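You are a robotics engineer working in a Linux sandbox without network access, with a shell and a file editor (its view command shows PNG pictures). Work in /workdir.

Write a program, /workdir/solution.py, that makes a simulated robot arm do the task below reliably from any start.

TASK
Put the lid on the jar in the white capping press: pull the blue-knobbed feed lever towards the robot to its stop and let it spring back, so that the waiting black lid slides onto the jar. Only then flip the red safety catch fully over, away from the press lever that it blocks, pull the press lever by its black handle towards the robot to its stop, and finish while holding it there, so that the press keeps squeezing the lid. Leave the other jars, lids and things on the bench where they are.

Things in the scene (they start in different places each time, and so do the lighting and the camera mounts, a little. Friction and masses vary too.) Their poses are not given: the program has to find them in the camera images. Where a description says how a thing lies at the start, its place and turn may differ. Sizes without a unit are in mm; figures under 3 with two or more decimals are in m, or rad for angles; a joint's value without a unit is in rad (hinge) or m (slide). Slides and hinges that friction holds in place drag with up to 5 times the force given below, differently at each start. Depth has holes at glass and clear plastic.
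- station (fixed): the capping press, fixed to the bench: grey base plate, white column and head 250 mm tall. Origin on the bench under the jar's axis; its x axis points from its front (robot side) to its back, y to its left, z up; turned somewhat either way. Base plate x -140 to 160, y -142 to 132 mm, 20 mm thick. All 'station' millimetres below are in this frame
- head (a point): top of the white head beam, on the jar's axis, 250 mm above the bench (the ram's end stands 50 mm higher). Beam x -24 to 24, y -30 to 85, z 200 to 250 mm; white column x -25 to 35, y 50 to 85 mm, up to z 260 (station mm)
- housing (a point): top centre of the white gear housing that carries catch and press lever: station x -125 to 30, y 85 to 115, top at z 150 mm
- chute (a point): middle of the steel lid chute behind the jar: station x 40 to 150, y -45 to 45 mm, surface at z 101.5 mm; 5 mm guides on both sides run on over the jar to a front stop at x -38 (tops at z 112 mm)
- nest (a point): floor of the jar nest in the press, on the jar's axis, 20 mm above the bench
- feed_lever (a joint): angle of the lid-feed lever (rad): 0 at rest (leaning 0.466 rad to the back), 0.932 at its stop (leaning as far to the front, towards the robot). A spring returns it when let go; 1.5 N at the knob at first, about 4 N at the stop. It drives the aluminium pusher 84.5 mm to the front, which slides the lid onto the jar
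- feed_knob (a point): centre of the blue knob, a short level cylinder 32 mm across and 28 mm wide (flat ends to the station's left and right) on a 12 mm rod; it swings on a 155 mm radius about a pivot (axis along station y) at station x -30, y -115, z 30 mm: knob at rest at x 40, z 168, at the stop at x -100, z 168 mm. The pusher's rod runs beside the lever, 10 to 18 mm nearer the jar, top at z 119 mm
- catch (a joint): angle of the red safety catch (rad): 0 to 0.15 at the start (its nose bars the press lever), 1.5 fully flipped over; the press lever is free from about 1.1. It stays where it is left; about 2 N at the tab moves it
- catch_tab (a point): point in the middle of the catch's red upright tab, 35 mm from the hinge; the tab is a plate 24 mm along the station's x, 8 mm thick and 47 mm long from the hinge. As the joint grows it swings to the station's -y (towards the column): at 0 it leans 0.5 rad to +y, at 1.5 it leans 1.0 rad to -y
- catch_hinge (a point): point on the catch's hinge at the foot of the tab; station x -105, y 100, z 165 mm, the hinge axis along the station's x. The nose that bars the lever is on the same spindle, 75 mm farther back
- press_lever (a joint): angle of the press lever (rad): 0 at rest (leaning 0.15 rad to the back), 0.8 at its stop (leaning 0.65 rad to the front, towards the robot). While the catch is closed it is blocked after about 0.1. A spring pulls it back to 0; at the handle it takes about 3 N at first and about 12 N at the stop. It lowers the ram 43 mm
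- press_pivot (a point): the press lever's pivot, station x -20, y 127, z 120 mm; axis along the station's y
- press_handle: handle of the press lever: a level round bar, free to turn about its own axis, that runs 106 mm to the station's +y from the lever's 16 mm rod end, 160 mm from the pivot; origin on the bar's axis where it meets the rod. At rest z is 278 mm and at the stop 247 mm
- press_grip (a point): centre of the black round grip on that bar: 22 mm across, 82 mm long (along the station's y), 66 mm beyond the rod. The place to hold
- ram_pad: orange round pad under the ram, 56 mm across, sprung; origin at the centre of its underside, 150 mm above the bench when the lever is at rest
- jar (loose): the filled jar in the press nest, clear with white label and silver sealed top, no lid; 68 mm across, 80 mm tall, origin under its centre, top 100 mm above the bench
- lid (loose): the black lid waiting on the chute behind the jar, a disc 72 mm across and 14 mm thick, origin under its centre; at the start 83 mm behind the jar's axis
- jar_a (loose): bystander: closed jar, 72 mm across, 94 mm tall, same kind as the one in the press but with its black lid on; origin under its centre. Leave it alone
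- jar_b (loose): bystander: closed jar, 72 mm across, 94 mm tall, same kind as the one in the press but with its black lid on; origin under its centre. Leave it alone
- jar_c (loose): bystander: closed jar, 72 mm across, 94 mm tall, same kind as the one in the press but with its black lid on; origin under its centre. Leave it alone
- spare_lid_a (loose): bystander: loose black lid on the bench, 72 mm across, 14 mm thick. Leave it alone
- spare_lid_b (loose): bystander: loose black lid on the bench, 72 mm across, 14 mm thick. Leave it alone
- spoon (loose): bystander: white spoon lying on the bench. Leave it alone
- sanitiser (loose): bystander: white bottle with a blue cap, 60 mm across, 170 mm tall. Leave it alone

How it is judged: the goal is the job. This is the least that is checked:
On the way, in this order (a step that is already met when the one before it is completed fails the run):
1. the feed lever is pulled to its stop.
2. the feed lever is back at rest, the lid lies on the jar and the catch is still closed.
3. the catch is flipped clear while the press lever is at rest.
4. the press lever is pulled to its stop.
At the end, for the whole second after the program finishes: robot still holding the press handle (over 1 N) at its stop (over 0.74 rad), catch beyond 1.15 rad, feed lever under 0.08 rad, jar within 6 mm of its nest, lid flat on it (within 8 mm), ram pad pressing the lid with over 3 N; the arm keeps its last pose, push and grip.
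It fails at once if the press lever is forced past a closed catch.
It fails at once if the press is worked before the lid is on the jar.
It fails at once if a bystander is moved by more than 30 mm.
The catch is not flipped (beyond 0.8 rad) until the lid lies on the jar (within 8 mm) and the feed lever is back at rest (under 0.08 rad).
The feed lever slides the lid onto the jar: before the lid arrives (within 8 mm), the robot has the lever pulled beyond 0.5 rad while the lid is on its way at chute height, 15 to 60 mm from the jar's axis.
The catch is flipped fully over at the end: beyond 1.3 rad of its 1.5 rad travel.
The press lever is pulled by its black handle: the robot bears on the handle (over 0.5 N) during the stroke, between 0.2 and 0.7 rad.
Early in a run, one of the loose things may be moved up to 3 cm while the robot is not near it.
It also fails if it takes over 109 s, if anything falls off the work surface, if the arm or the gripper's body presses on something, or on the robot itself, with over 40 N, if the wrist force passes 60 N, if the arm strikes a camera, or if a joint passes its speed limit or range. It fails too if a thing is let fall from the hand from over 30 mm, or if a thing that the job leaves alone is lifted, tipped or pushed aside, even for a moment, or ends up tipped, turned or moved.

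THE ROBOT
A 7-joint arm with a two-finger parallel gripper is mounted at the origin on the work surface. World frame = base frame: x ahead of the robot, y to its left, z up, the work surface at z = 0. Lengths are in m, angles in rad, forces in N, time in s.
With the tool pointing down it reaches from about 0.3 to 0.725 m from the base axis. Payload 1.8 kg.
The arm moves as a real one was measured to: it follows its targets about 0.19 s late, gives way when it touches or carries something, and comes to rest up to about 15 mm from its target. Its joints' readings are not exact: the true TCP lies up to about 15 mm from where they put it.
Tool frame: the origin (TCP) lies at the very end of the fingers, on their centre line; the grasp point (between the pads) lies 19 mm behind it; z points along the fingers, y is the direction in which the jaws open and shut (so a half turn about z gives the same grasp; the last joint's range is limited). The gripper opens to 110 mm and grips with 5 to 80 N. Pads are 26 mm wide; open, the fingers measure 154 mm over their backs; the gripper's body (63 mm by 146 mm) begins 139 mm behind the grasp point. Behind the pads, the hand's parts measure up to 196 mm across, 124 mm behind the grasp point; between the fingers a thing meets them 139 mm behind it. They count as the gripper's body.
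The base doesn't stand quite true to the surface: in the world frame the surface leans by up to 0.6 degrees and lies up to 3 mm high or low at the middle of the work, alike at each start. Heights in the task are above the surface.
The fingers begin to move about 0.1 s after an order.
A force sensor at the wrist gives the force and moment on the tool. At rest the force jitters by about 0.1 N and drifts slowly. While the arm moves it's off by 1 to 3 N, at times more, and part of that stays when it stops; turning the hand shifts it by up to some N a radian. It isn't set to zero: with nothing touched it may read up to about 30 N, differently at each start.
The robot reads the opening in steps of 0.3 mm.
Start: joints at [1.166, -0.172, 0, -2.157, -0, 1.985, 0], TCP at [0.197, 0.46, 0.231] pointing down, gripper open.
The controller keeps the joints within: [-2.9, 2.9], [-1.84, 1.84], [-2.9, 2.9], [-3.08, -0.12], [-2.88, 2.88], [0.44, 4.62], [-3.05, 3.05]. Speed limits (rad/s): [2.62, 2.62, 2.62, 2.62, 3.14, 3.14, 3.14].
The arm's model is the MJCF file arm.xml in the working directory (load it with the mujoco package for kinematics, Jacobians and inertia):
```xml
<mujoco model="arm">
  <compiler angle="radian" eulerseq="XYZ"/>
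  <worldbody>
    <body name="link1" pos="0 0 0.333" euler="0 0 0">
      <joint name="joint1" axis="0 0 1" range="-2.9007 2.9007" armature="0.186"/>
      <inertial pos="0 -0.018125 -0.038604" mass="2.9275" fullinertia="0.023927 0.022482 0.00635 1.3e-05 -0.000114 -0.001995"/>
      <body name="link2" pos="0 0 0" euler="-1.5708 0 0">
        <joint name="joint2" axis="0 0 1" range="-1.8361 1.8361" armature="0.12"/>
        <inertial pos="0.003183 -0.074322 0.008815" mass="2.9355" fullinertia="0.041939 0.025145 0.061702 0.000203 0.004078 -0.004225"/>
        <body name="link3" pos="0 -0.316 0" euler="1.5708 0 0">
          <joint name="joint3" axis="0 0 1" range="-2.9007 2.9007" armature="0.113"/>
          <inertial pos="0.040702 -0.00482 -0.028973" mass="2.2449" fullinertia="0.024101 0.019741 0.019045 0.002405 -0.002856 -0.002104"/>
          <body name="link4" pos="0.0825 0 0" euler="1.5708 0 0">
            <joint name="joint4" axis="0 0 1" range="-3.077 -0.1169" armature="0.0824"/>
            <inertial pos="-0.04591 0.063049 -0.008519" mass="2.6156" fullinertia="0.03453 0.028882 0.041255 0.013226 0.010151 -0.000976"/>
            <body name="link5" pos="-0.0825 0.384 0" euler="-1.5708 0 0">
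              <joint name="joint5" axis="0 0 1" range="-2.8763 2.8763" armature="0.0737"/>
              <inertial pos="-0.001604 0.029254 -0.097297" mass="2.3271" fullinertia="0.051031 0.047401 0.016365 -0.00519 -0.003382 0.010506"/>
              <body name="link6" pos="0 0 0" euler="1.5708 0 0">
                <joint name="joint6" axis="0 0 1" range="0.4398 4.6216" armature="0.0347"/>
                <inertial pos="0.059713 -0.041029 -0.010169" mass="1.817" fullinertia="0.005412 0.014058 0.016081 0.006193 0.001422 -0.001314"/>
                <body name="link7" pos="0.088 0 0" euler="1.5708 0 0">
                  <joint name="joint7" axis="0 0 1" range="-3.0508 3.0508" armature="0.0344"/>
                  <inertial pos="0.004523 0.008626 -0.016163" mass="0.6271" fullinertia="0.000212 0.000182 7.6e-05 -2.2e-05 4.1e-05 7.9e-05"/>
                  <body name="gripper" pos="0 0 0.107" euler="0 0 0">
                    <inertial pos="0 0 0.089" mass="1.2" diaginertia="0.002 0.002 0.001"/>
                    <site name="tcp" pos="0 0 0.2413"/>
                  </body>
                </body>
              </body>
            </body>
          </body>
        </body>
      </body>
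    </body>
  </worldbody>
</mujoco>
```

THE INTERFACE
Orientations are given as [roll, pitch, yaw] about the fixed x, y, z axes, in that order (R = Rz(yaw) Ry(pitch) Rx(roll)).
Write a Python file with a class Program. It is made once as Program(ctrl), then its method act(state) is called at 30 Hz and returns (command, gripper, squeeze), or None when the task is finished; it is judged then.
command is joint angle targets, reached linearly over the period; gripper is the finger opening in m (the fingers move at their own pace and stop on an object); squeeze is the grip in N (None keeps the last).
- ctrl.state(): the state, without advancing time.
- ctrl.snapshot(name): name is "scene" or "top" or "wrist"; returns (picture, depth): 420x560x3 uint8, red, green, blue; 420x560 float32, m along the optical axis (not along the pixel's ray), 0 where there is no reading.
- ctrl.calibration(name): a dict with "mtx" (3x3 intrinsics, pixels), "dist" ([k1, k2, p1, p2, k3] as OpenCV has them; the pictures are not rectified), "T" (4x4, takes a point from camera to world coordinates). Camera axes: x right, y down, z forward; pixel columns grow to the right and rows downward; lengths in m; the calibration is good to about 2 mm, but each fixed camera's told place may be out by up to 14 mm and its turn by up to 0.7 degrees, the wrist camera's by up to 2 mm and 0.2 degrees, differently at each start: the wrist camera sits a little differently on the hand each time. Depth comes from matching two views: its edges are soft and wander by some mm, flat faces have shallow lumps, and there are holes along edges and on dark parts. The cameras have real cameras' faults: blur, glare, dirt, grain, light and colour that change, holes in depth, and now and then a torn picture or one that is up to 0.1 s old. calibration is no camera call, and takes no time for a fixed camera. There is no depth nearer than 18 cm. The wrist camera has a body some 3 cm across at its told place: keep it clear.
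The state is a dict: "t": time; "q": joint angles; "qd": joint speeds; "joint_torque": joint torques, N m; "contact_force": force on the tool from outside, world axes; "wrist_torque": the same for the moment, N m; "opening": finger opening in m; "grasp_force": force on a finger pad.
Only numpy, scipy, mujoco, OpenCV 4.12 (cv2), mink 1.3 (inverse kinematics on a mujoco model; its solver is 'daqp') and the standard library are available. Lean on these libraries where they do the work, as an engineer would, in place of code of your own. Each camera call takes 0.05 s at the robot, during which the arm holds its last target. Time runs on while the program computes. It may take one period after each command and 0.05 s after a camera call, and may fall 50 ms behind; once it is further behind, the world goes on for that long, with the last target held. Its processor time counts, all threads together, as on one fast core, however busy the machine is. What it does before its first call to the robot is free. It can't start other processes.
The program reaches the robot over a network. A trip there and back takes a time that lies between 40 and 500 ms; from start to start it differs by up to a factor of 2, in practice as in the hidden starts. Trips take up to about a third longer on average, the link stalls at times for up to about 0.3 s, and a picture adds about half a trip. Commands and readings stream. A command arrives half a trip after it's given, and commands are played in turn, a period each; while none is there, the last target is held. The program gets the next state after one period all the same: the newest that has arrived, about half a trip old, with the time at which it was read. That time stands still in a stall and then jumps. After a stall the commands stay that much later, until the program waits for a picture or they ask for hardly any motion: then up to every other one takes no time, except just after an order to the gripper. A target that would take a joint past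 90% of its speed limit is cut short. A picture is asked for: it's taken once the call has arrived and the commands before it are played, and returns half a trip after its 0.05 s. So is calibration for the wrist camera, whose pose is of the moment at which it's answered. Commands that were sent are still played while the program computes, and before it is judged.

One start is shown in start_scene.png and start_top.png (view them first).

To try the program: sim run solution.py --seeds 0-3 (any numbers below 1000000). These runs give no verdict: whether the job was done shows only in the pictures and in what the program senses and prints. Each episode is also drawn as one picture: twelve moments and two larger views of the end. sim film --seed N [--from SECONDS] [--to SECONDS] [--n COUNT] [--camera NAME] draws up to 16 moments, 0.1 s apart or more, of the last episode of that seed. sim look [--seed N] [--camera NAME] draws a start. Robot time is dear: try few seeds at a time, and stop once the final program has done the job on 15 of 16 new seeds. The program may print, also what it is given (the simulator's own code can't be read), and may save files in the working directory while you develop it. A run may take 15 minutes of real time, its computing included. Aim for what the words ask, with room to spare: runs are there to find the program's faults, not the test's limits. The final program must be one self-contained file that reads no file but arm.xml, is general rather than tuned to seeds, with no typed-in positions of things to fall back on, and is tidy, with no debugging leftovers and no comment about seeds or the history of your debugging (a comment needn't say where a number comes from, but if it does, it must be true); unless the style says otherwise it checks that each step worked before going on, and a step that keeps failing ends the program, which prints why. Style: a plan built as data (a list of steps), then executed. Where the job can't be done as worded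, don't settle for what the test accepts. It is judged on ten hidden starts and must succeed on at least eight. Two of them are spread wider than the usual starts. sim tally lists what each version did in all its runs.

View /workdir/start_scene.png

View /workdir/start_top.png

```bash
cd /workdir; ls -la; sim --help; sim run --help; sim film --help; sim look --help; nproc; python -V
```

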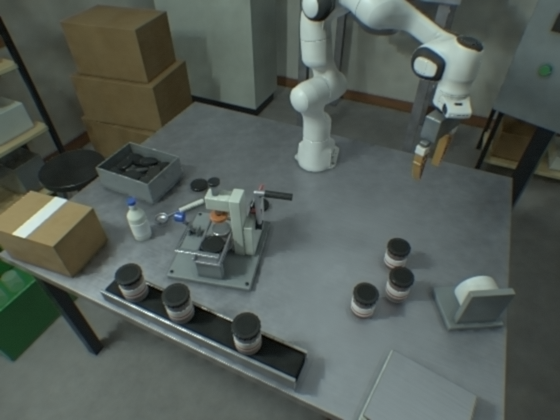

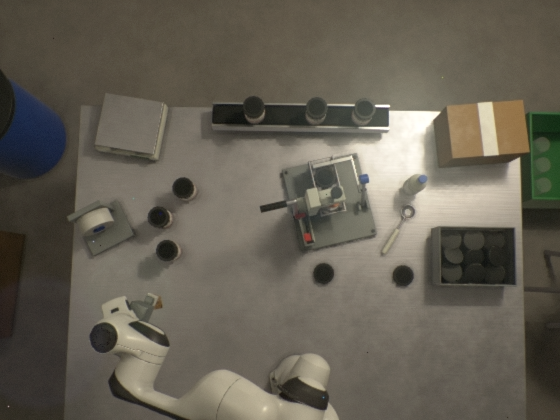

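```text
total 564
drwxr-xr-x  3 agent agent   4096 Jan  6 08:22 .
drwxr-xr-x 23 root  root    4096 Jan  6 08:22 ..
-rw-r--r--  1 agent agent   2519 Jan  1  1970 arm.xml
drwxr-xr-x  2 agent agent   4096 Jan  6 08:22 pics
-rw-r--r--  1 agent agent 259481 Jan  1  1970 start_scene.png
-rw-r--r--  1 agent agent 296953 Jan  1  1970 start_top.png
usage: sim [-h] {run,look,film,tally} ...

positional arguments:
  {run,look,film,tally}

options:
  -h, --help            show this help message and exit
usage: sim run [-h] [--seeds SEEDS] [--film] program

positional arguments:
  program

options:
  -h, --help     show this help message and exit
  --seeds SEEDS
  --film
usage: sim film [-h] [--seed SEED] [--from START] [--to STOP] [--n N]
                [--camera CAMERA]

options:
  -h, --help       show this help message and exit
  --seed SEED
  --from START
  --to STOP
  --n N
  --camera CAMERA
usage: sim look [-h] [--seed SEED] [--camera CAMERA]

options:
  -h, --help       show this help message and exit
  --seed SEED
  --camera CAMERA
4
Python 3.13.15
```

```bash
cd /workdir; sim look --seed 1; sim look --seed 2 --camera top; sim look --seed 2 --camera wrist; ls pics; python -c "
import cv2,numpy as np
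a=cv2.imread('start_scene.png')[160:310,140:320];b=cv2.imread('start_top.png')[130:280,240:420]
cv2.imwrite('z.png',cv2.resize(np.hstack([a,b]),None,fx=4.5,fy=4.5,interpolation=cv2.INTER_CUBIC))"
```

View /workdir/z.png

```text
picture: /workdir/pics/look_1.png
picture: /workdir/pics/look_2.png
picture: /workdir/pics/look_3.png
look_1.png
look_2.png
look_3.png
```

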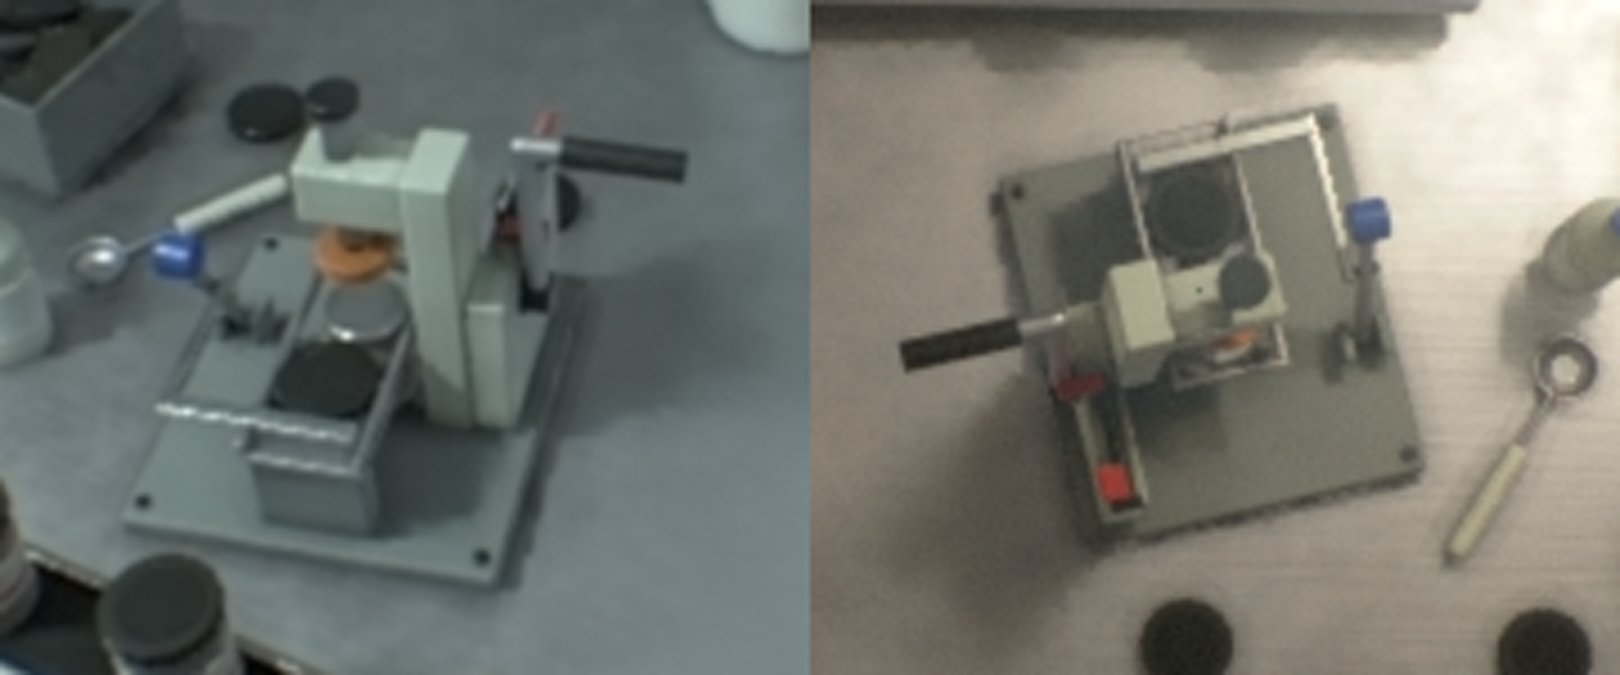

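View /workdir/pics/look_1.png

View /workdir/pics/look_2.png

View /workdir/pics/look_3.png

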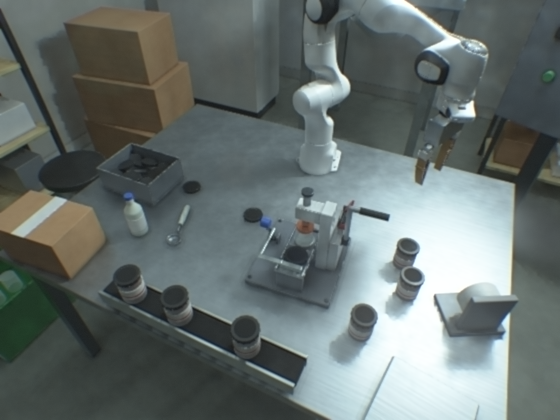

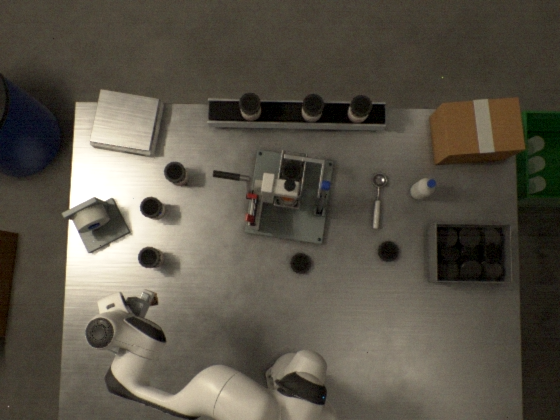

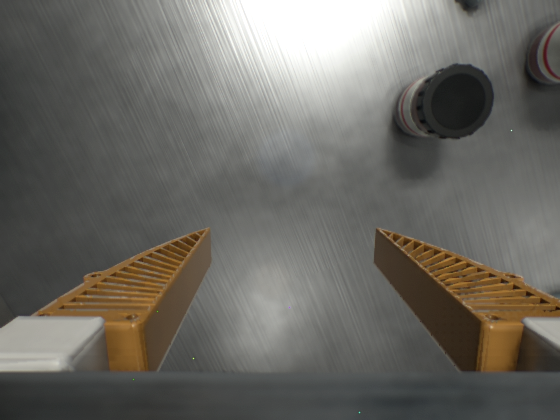

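```bash
cd /workdir; mkdir -p d; cat > probe0.py <<'E'
import numpy as np, pickle, time
class Program:
    def __init__(s,ctrl):
        s.c=ctrl; d={}
        d['st']=ctrl.state()
        for n in ('top','scene','wrist'):
            d[n]=ctrl.snapshot(n)+(ctrl.calibration(n),); print(n,ctrl.state()['t'])
        import os
        k=len([f for f in os.listdir('/workdir/d') if f.startswith('s')])
        pickle.dump(d,open('/workdir/d/s%d_%d.pkl'%(k,os.getpid()),'wb'))
        print(d['st']); 
        for n in ('top','scene','wrist'): print(n,d[n][2])
    def act(s,st): return None
E
sim run probe0.py --seeds 0-5 | head -80; ls d
```

```text
seed 0: ran (2.49 s)
  peaks (forces smoothed over 0.04 s; joint_speed as a share of its limit): {'wrist_N': 0.06, 'joint_speed': 0.0}
  printed:
    top 0.2417
    scene 0.5667
    wrist 1.1
    {'t': 0.0, 'q': array([ 1.16598923e+00, -1.72129644e-01,  2.09340352e-05, -2.15800007e+00,
            1.18189854e-07,  1.98539394e+00,  2.06421201e-05]), 'qd': array([-0.0009619 , -0.0002688 , -0.00077356,  0.00014838,  0.00043532,
            0.00116821,  0.00027617]), 'joint_torque': array([-2.13380384e-02, -2.69802286e+01, -1.19324060e-01,  2.52124780e+01,
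            7.31532380e-01,  2.63932317e+00,  1.05605827e-01]), 'contact_force': array([  9.2955869 ,  18.26955721, -30.627243  ]), 'wrist_torque': array([ 0.45860936, -0.56420746, -0.19850474]), 'grasp_force': 0.0, 'opening': 0.110592}
    top {'mtx': array([[532.7       ,   0.        , 286.03333333],
           [  0.        , 532.7       , 223.96666667],
           [  0.        ,   0.        ,   1.        ]]), 'dist': array([-0.0193,  0.    ,  0.    ,  0.    ,  0.    ]), 'T': array([[-0.01303373, -0.99524607,  0.09651618,  0.34171959],
           [-0.99990937,  0.0126471 , -0.00461655,  0.04122075],
           [ 0.00337395, -0.0965676 , -0.99532071,  1.85220966],
           [ 0.        ,  0.        ,  0.        ,  1.        ]])}
    scene {'mtx': array([[383.55333333,   0.        , 279.5       ],
           [  0.        , 383.55333333, 209.5       ],
           [  0.        ,   0.        ,   1.        ]]), 'dist': array([-0.05,  0.06,  0.  ,  0.  ,  0.  ]), 'T': array([[-0.45592416,  0.60830305, -0.64969266,  1.29745037],
           [ 0.8899519 ,  0.32052679, -0.32441978,  0.45818556],
           [ 0.01089836, -0.72610604, -0.68749636,  1.03469409],
           [ 0.        ,  0.        ,  0.        ,  1.        ]])}
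    wrist {'mtx': array([[343.84   ,   0.     , 272.96375],
           [  0.     , 342.88625, 211.69625],
           [  0.     ,   0.     ,   1.     ]]), 'dist': array([-0.05149,  0.05464, -0.00058,  0.00043, -0.01781]), 'T': array([[ 9.19324655e-01, -3.84569104e-01, -8.33593617e-02,
             2.12685649e-01],
           [-3.93499908e-01, -8.98440033e-01, -1.94841806e-01,
             5.28744764e-01],
           [ 3.67510404e-05,  2.11924777e-01, -9.77285980e-01,
             4.52939273e-01],
           [ 0.00000000e+00,  0.00000000e+00,  0.00000000e+00,
             1.00000000e+00]])}
seed 1: ran (2.63 s)
  peaks (forces smoothed over 0.04 s; joint_speed as a share of its limit): {'wrist_N': 0.06, 'joint_speed': 0.0}
  printed:
    top 0.2417
    scene 0.6333
    wrist 1.225
    {'t': 0.0, 'q': array([ 1.16600244e+00, -1.72117535e-01,  2.50693687e-06, -2.15801322e+00,
            3.85078014e-06,  1.98542889e+00, -5.47490021e-06]), 'qd': array([-8.35135099e-04,  5.31375824e-05,  8.80338301e-04,  8.98312390e-04,
            5.44136279e-04,  5.10205324e-04,  5.24526688e-04]), 'joint_torque': array([-1.47667104e-02, -2.69313317e+01, -9.58175272e-02,  2.52706843e+01,
            7.75089137e-01,  2.65810301e+00,  1.04840233e-01]), 'contact_force': array([  2.83209974, -17.12925538,  -7.8898878 ]), 'wrist_torque': array([-0.19386372,  0.06101633, -0.21170115]), 'grasp_force': 0.0, 'opening': 0.110592}
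    top {'mtx': array([[532.7       ,   0.        , 286.03333333],
           [  0.        , 532.7       , 223.96666667],
           [  0.        ,   0.        ,   1.        ]]), 'dist': array([-0.0193,  0.    ,  0.    ,  0.    ,  0.    ]), 'T': array([[-0.01982439, -0.99444498,  0.10337394,  0.31432332],
           [-0.99978363,  0.02036929,  0.00421804,  0.0548604 ],
           [-0.00630026, -0.10326795, -0.99463362,  1.86688073],
           [ 0.        ,  0.        ,  0.        ,  1.        ]])}
    scene {'mtx': array([[383.55333333,   0.        , 279.5       ],
           [  0.        , 383.55333333, 209.5       ],
           [  0.        ,   0.        ,   1.        ]]), 'dist': array([-0.05,  0.06,  0.  ,  0.  ,  0.  ]), 'T': array([[-0.43251864,  0.61298955, -0.66118941,  1.30369229],
           [ 0.90160082,  0.29941942, -0.31219221,  0.43896067],
           [ 0.00660239, -0.73115786, -0.68217636,  0.98871772],
           [ 0.        ,  0.        ,  0.        ,  1.        ]])}
    wrist {'mtx': array([[343.84   ,   0.     , 272.96375],
           [  0.     , 342.88625, 211.69625],
           [  0.     ,   0.     ,   1.     ]]), 'dist': array([-0.05149,  0.05464, -0.00058,  0.00043, -0.01781]), 'T': array([[ 9.19324632e-01, -3.84569176e-01, -8.33592786e-02,
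             2.12687199e-01],
           [-3.93499961e-01, -8.98440023e-01, -1.94841744e-01,
             5.28743865e-01],
           [ 3.68168117e-05,  2.11924688e-01, -9.77286000e-01,
             4.52939660e-01],
           [ 0.00000000e+00,  0.00000000e+00,  0.00000000e+00,
             1.00000000e+00]])}
seed 2: ran (3.01 s)
  peaks (forces smoothed over 0.04 s; joint_speed as a share of its limit): {'wrist_N': 0.06, 'joint_speed': 0.0}
  printed:
    top 0.3167
    scene 0.8083
    wrist 1.5583
    {'t': 0.0, 'q': array([ 1.16602023e+00, -1.72117083e-01,  1.10051863e-05, -2.15800130e+00,
           -1.05249556e-05,  1.98543949e+00,  3.33096272e-06]), 'qd': array([ 4.45363176e-04,  3.99010934e-04,  4.63880502e-04, -4.83602584e-04,
            4.37123136e-04,  6.78847524e-05,  2.56561392e-04]), 'joint_torque': array([-2.22201575e-02, -2.69762135e+01, -1.68897842e-01,  2.52119446e+01,
            7.44928213e-01,  2.64264173e+00,  5.27160763e-02]), 'contact_force': array([ -0.69140011,  -6.76380909, -26.20692166]), 'wrist_torque': array([ 0.23646645,  0.35593323, -0.09886943]), 'grasp_force': 0.0, 'opening': 0.110592}
    top {'mtx': array([[532.7       ,   0.        , 286.03333333],
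           [  0.        , 532.7       , 223.96666667],
           [  0.        ,   0.        ,   1.        ]]), 'dist': array([-0.0193,  0.    ,  0.    ,  0.    ,  0.    ]), 'T': array([[ 0.01329514, -0.99438348,  0.10499872,  0.33276969],
           [-0.99972421, -0.01525211, -0.01785715,  0.06803559],
           [ 0.0193583 , -0.10473235, -0.99431202,  1.88108086],
           [ 0.        ,  0.        ,  0.        ,  1.        ]])}
s0_1084.pkl
s1_1085.pkl
s2_1083.pkl
s3_1086.pkl
```

```bash
cd /workdir; ls d pics; sim tally; cat > kin.py <<'E'
import numpy as np, mujoco, cv2
m=mujoco.MjModel.from_xml_path('arm.xml'); d=mujoco.MjData(m)
def fk(q):
    d.qpos[:]=q; mujoco.mj_kinematics(m,d); T=np.eye(4); T[:3,:3]=d.site_xmat[0].reshape(3,3); T[:3,3]=d.site_xpos[0]; return T
def cloud(dep,cal):
    v,u=np.mgrid[:420,:560]; p=cv2.undistortPoints(np.stack([u,v],-1).reshape(-1,1,2).astype(np.float32),cal['mtx'],cal['dist']).reshape(420,560,2)
    P=np.dstack([p*dep[...,None],dep]); return P@cal['T'][:3,:3].T+cal['T'][:3,3]
E
python -c "
from kin import *
import pickle,glob
np.set_printoptions(precision=4,suppress=True)
ims=[]
for f in sorted(glob.glob('d/s*'))[:4]:
    D=pickle.load(open(f,'rb')); T=fk(D['st']['q']); print(T); print(np.linalg.inv(T)@D['wrist'][2]['T'])
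    row=[]
    for n in ('top','scene'):
        im,dep,cal=D[n]; P=cloud(dep,cal); z=np.clip(P[...,2]/0.32,0,1); c=cv2.applyColorMap((z*255).astype(np.uint8),cv2.COLORMAP_TURBO); c[dep==0]=0
        sl=np.s_[120:320,170:410]
        row+= [im[...,::-1][sl],c[sl]]
    ims.append(np.hstack(row))
cv2.imwrite('z.png',cv2.resize(np.vstack(ims),None,fx=2,fy=2))
"
```

View /workdir/z.png

```text
d:
s0_1084.pkl
s1_1085.pkl
s2_1083.pkl
s3_1086.pkl
s4_1711.pkl
s5_1714.pkl

pics:
look_1.png
look_2.png
look_3.png
version 1, probe0.py: 6 runs, on seeds 0-5; peak wrist force 0 N, highest fall 0 mm, largest shift of a thing to be left alone 0 mm
The program as it stands hasn't run.
[[ 0.3938  0.9192 -0.0002  0.1968]
 [ 0.9192 -0.3938 -0.0004  0.4593]
 [-0.0005 -0.     -1.      0.2308]
 [ 0.      0.      0.      1.    ]]
[[ 0.0004 -0.9774 -0.2115  0.07  ]
 [ 1.      0.0003  0.0001 -0.0127]
 [-0.     -0.2115  0.9774 -0.2222]
 [ 0.      0.      0.      1.    ]]
[[ 0.3938  0.9192 -0.0002  0.1968]
 [ 0.9192 -0.3938 -0.0004  0.4593]
 [-0.0004  0.     -1.      0.2308]
 [ 0.      0.      0.      1.    ]]
[[ 0.0003 -0.9774 -0.2115  0.07  ]
 [ 1.      0.0003  0.0001 -0.0127]
 [-0.     -0.2115  0.9774 -0.2222]
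 [ 0.      0.      0.      1.    ]]
[[ 0.3938  0.9192 -0.0002  0.1968]
 [ 0.9192 -0.3938 -0.0004  0.4593]
 [-0.0005 -0.     -1.      0.2308]
 [ 0.      0.      0.      1.    ]]
[[ 0.0004 -0.9774 -0.2115  0.07  ]
 [ 1.      0.0004  0.0001 -0.0127]
 [-0.     -0.2115  0.9774 -0.2222]
 [ 0.      0.      0.      1.    ]]
[[ 0.3938  0.9192 -0.0002  0.1968]
 [ 0.9192 -0.3938 -0.0004  0.4593]
 [-0.0005 -0.     -1.      0.2308]
 [ 0.      0.      0.      1.    ]]
[[ 0.0004 -0.9774 -0.2115  0.07  ]
 [ 1.      0.0003  0.0001 -0.0127]
 [-0.0001 -0.2115  0.9774 -0.2222]
 [ 0.      0.      0.      1.    ]]
```

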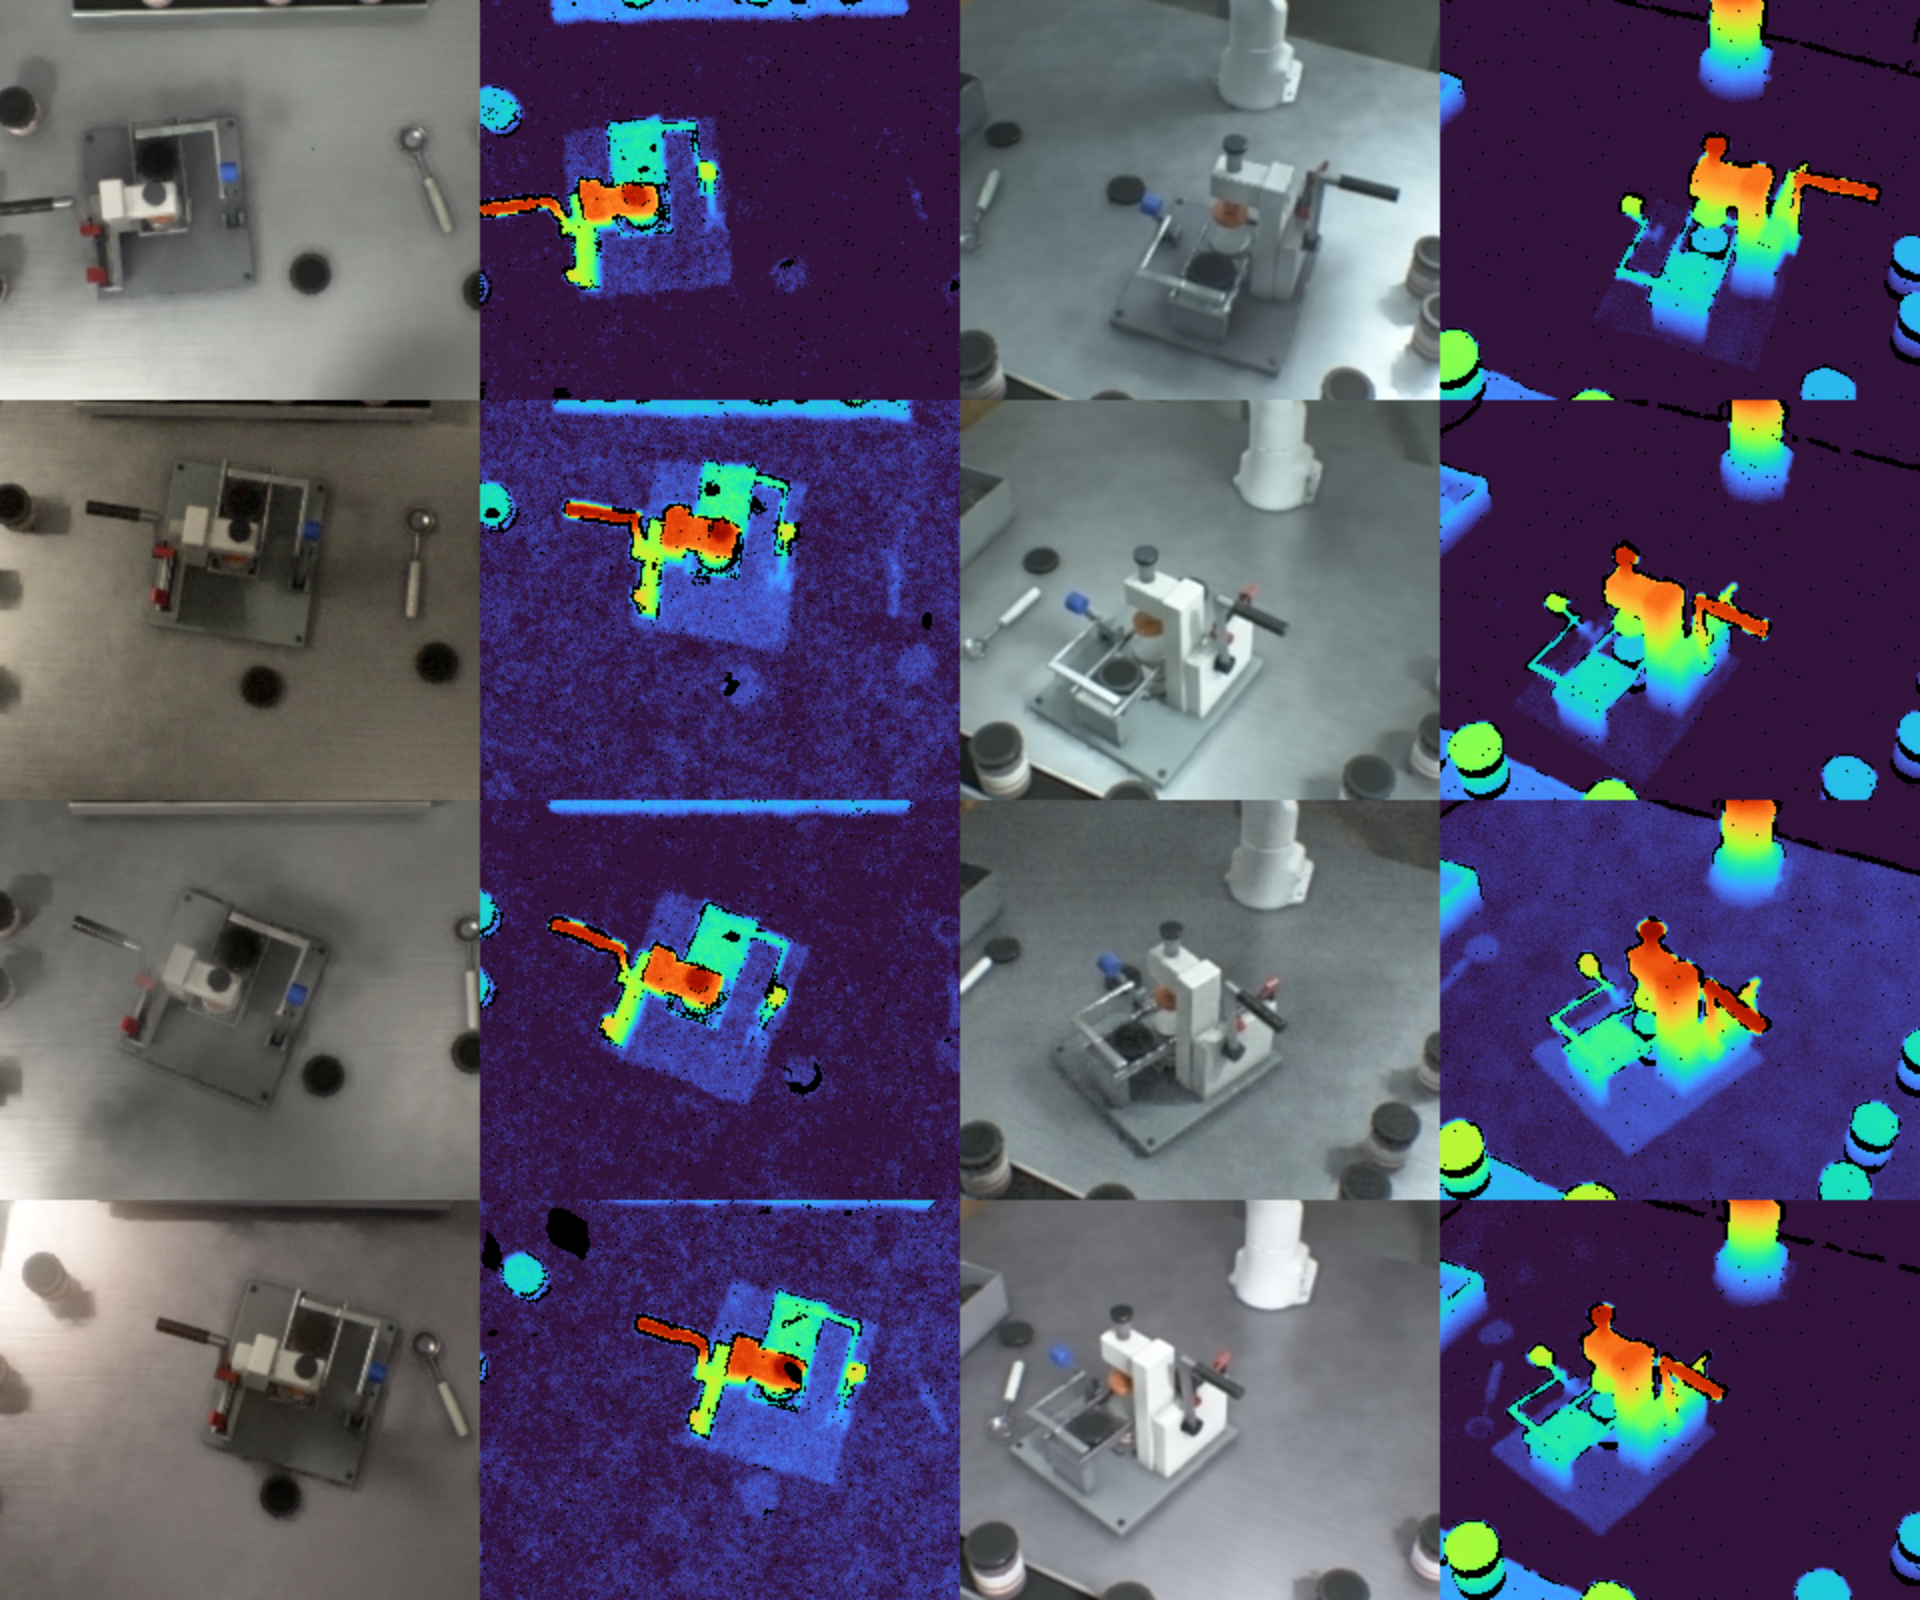

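```bash
cd /workdir; cat > core.py <<'E'
import cv2, mink, mujoco, numpy as np
from scipy.spatial.transform import Rotation, Slerp
DT=1/30
BOXES=np.array([[-140,160,-142,132,0,20],[-24,24,-30,85,200,250],[-25,35,50,85,20,260],[-125,30,85,115,20,150],[40,150,-45,45,20,108],
 [-7,15,135,234,267,289],[24,56,-129,-101,152,184]])/1000
def pose(p,R=np.eye(3)):
    T=np.eye(4);T[:3,:3]=R;T[:3,3]=p;return T
def rot(a,x): return Rotation.from_euler(a,x).as_matrix()
def cloud(dep,cal):
    v,u=np.mgrid[:420,:560]; p=cv2.undistortPoints(np.stack([u,v],-1).reshape(-1,1,2).astype(np.float32),cal['mtx'],cal['dist']).reshape(420,560,2)
    P=np.dstack([p*dep[...,None],dep]); return P@cal['T'][:3,:3].T+cal['T'][:3,3]
def coarse(P):
    c=.006; lo=np.array([.05,-.75]); n=(180,250)
    P=P[(P[:,2]>-.05)&(P[:,2]<.34)]
    ij=((P[:,:2]-lo)/c).astype(int); ok=((ij>=0)&(ij<n)).all(1)
    H=np.full(n,-1.,np.float32); np.maximum.at(H,tuple(ij[ok].T),P[ok,2])
    H[H>-1]-=np.median(H[H>-1])
    S=[]
    for b,s in zip(BOXES,(.04,.014,.014,.014,.025,.011,.014)):
        for x in np.arange(b[0]+s/2,b[1],s):
            for y in np.arange(b[2]+s/2,b[3],s):
                ins=(BOXES[:,0]<=x)&(x<=BOXES[:,1])&(BOXES[:,2]<=y)&(y<=BOXES[:,3])
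                S.append((x,y,BOXES[ins,5].max()))
    S=np.array(S); m=42; best=(-1,)
    L={z:np.clip(1-np.abs(H-z)/(.035 if z>.05 else .015),0,1).astype(np.float32) for z in set(S[:,2])}
    for yaw in np.arange(-.9,.91,.04):
        o=np.round((S@rot('z',yaw).T)[:,:2]/c).astype(int)+m
        sc=sum(L[z][i:i+n[0]-2*m,j:j+n[1]-2*m] for (i,j),z in zip(o,S[:,2]))/len(S)
        k=np.unravel_index(sc.argmax(),sc.shape)
        if sc[k]>best[0]: best=(sc[k],lo+(np.array(k)+m+.5)*c,yaw)
    return best
class Arm:
    def __init__(s,q):
        s.m=mujoco.MjModel.from_xml_path('arm.xml'); s.c=mink.Configuration(s.m); s.d=mujoco.MjData(s.m)
        s.t=mink.FrameTask('tcp','site',1.,.5,lm_damping=1e-2); s.p=mink.PostureTask(s.m,[0,0,.02,0,0,0,0]); s.p.set_target(np.zeros(7)); s.l=[mink.ConfigurationLimit(s.m,min_distance_from_limits=.08)]
    def fk(s,q):
        s.d.qpos[:]=q; mujoco.mj_kinematics(s.m,s.d); return pose(s.d.site_xpos[0],s.d.site_xmat[0].reshape(3,3))
    def ik(s,T,q,n=3):
        s.c.update(q); s.t.set_target(mink.SE3.from_matrix(T))
        for _ in range(n): s.c.integrate_inplace(mink.solve_ik(s.c,[s.t,s.p],1.,'daqp',damping=1e-4,limits=s.l),1.)
        return s.c.q.copy()
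E
python -c "
from core import *
import pickle,glob,time
for f in sorted(glob.glob('d/s*')):
    D=pickle.load(open(f,'rb')); im,dep,cal=D['top']; t=time.time(); print(coarse(cloud(dep,cal)[dep>0]),time.time()-t)
"
```

```text
(np.float32(0.5632641), array([0.497, 0.177]), np.float64(0.10000000000000087)) 0.07331728935241699
(np.float32(0.57058084), array([0.617, 0.033]), np.float64(-0.13999999999999935)) 0.07513093948364258
(np.float32(0.57268745), array([0.533, 0.057]), np.float64(-0.37999999999999956)) 0.07358241081237793
(np.float32(0.5788469), array([ 0.533, -0.057]), np.float64(-0.25999999999999945)) 0.06926226615905762
(np.float32(0.53842384), array([0.557, 0.069]), np.float64(-0.49999999999999967)) 0.07026958465576172
(np.float32(0.598323), array([0.593, 0.117]), np.float64(0.4600000000000012)) 0.0721280574798584
```

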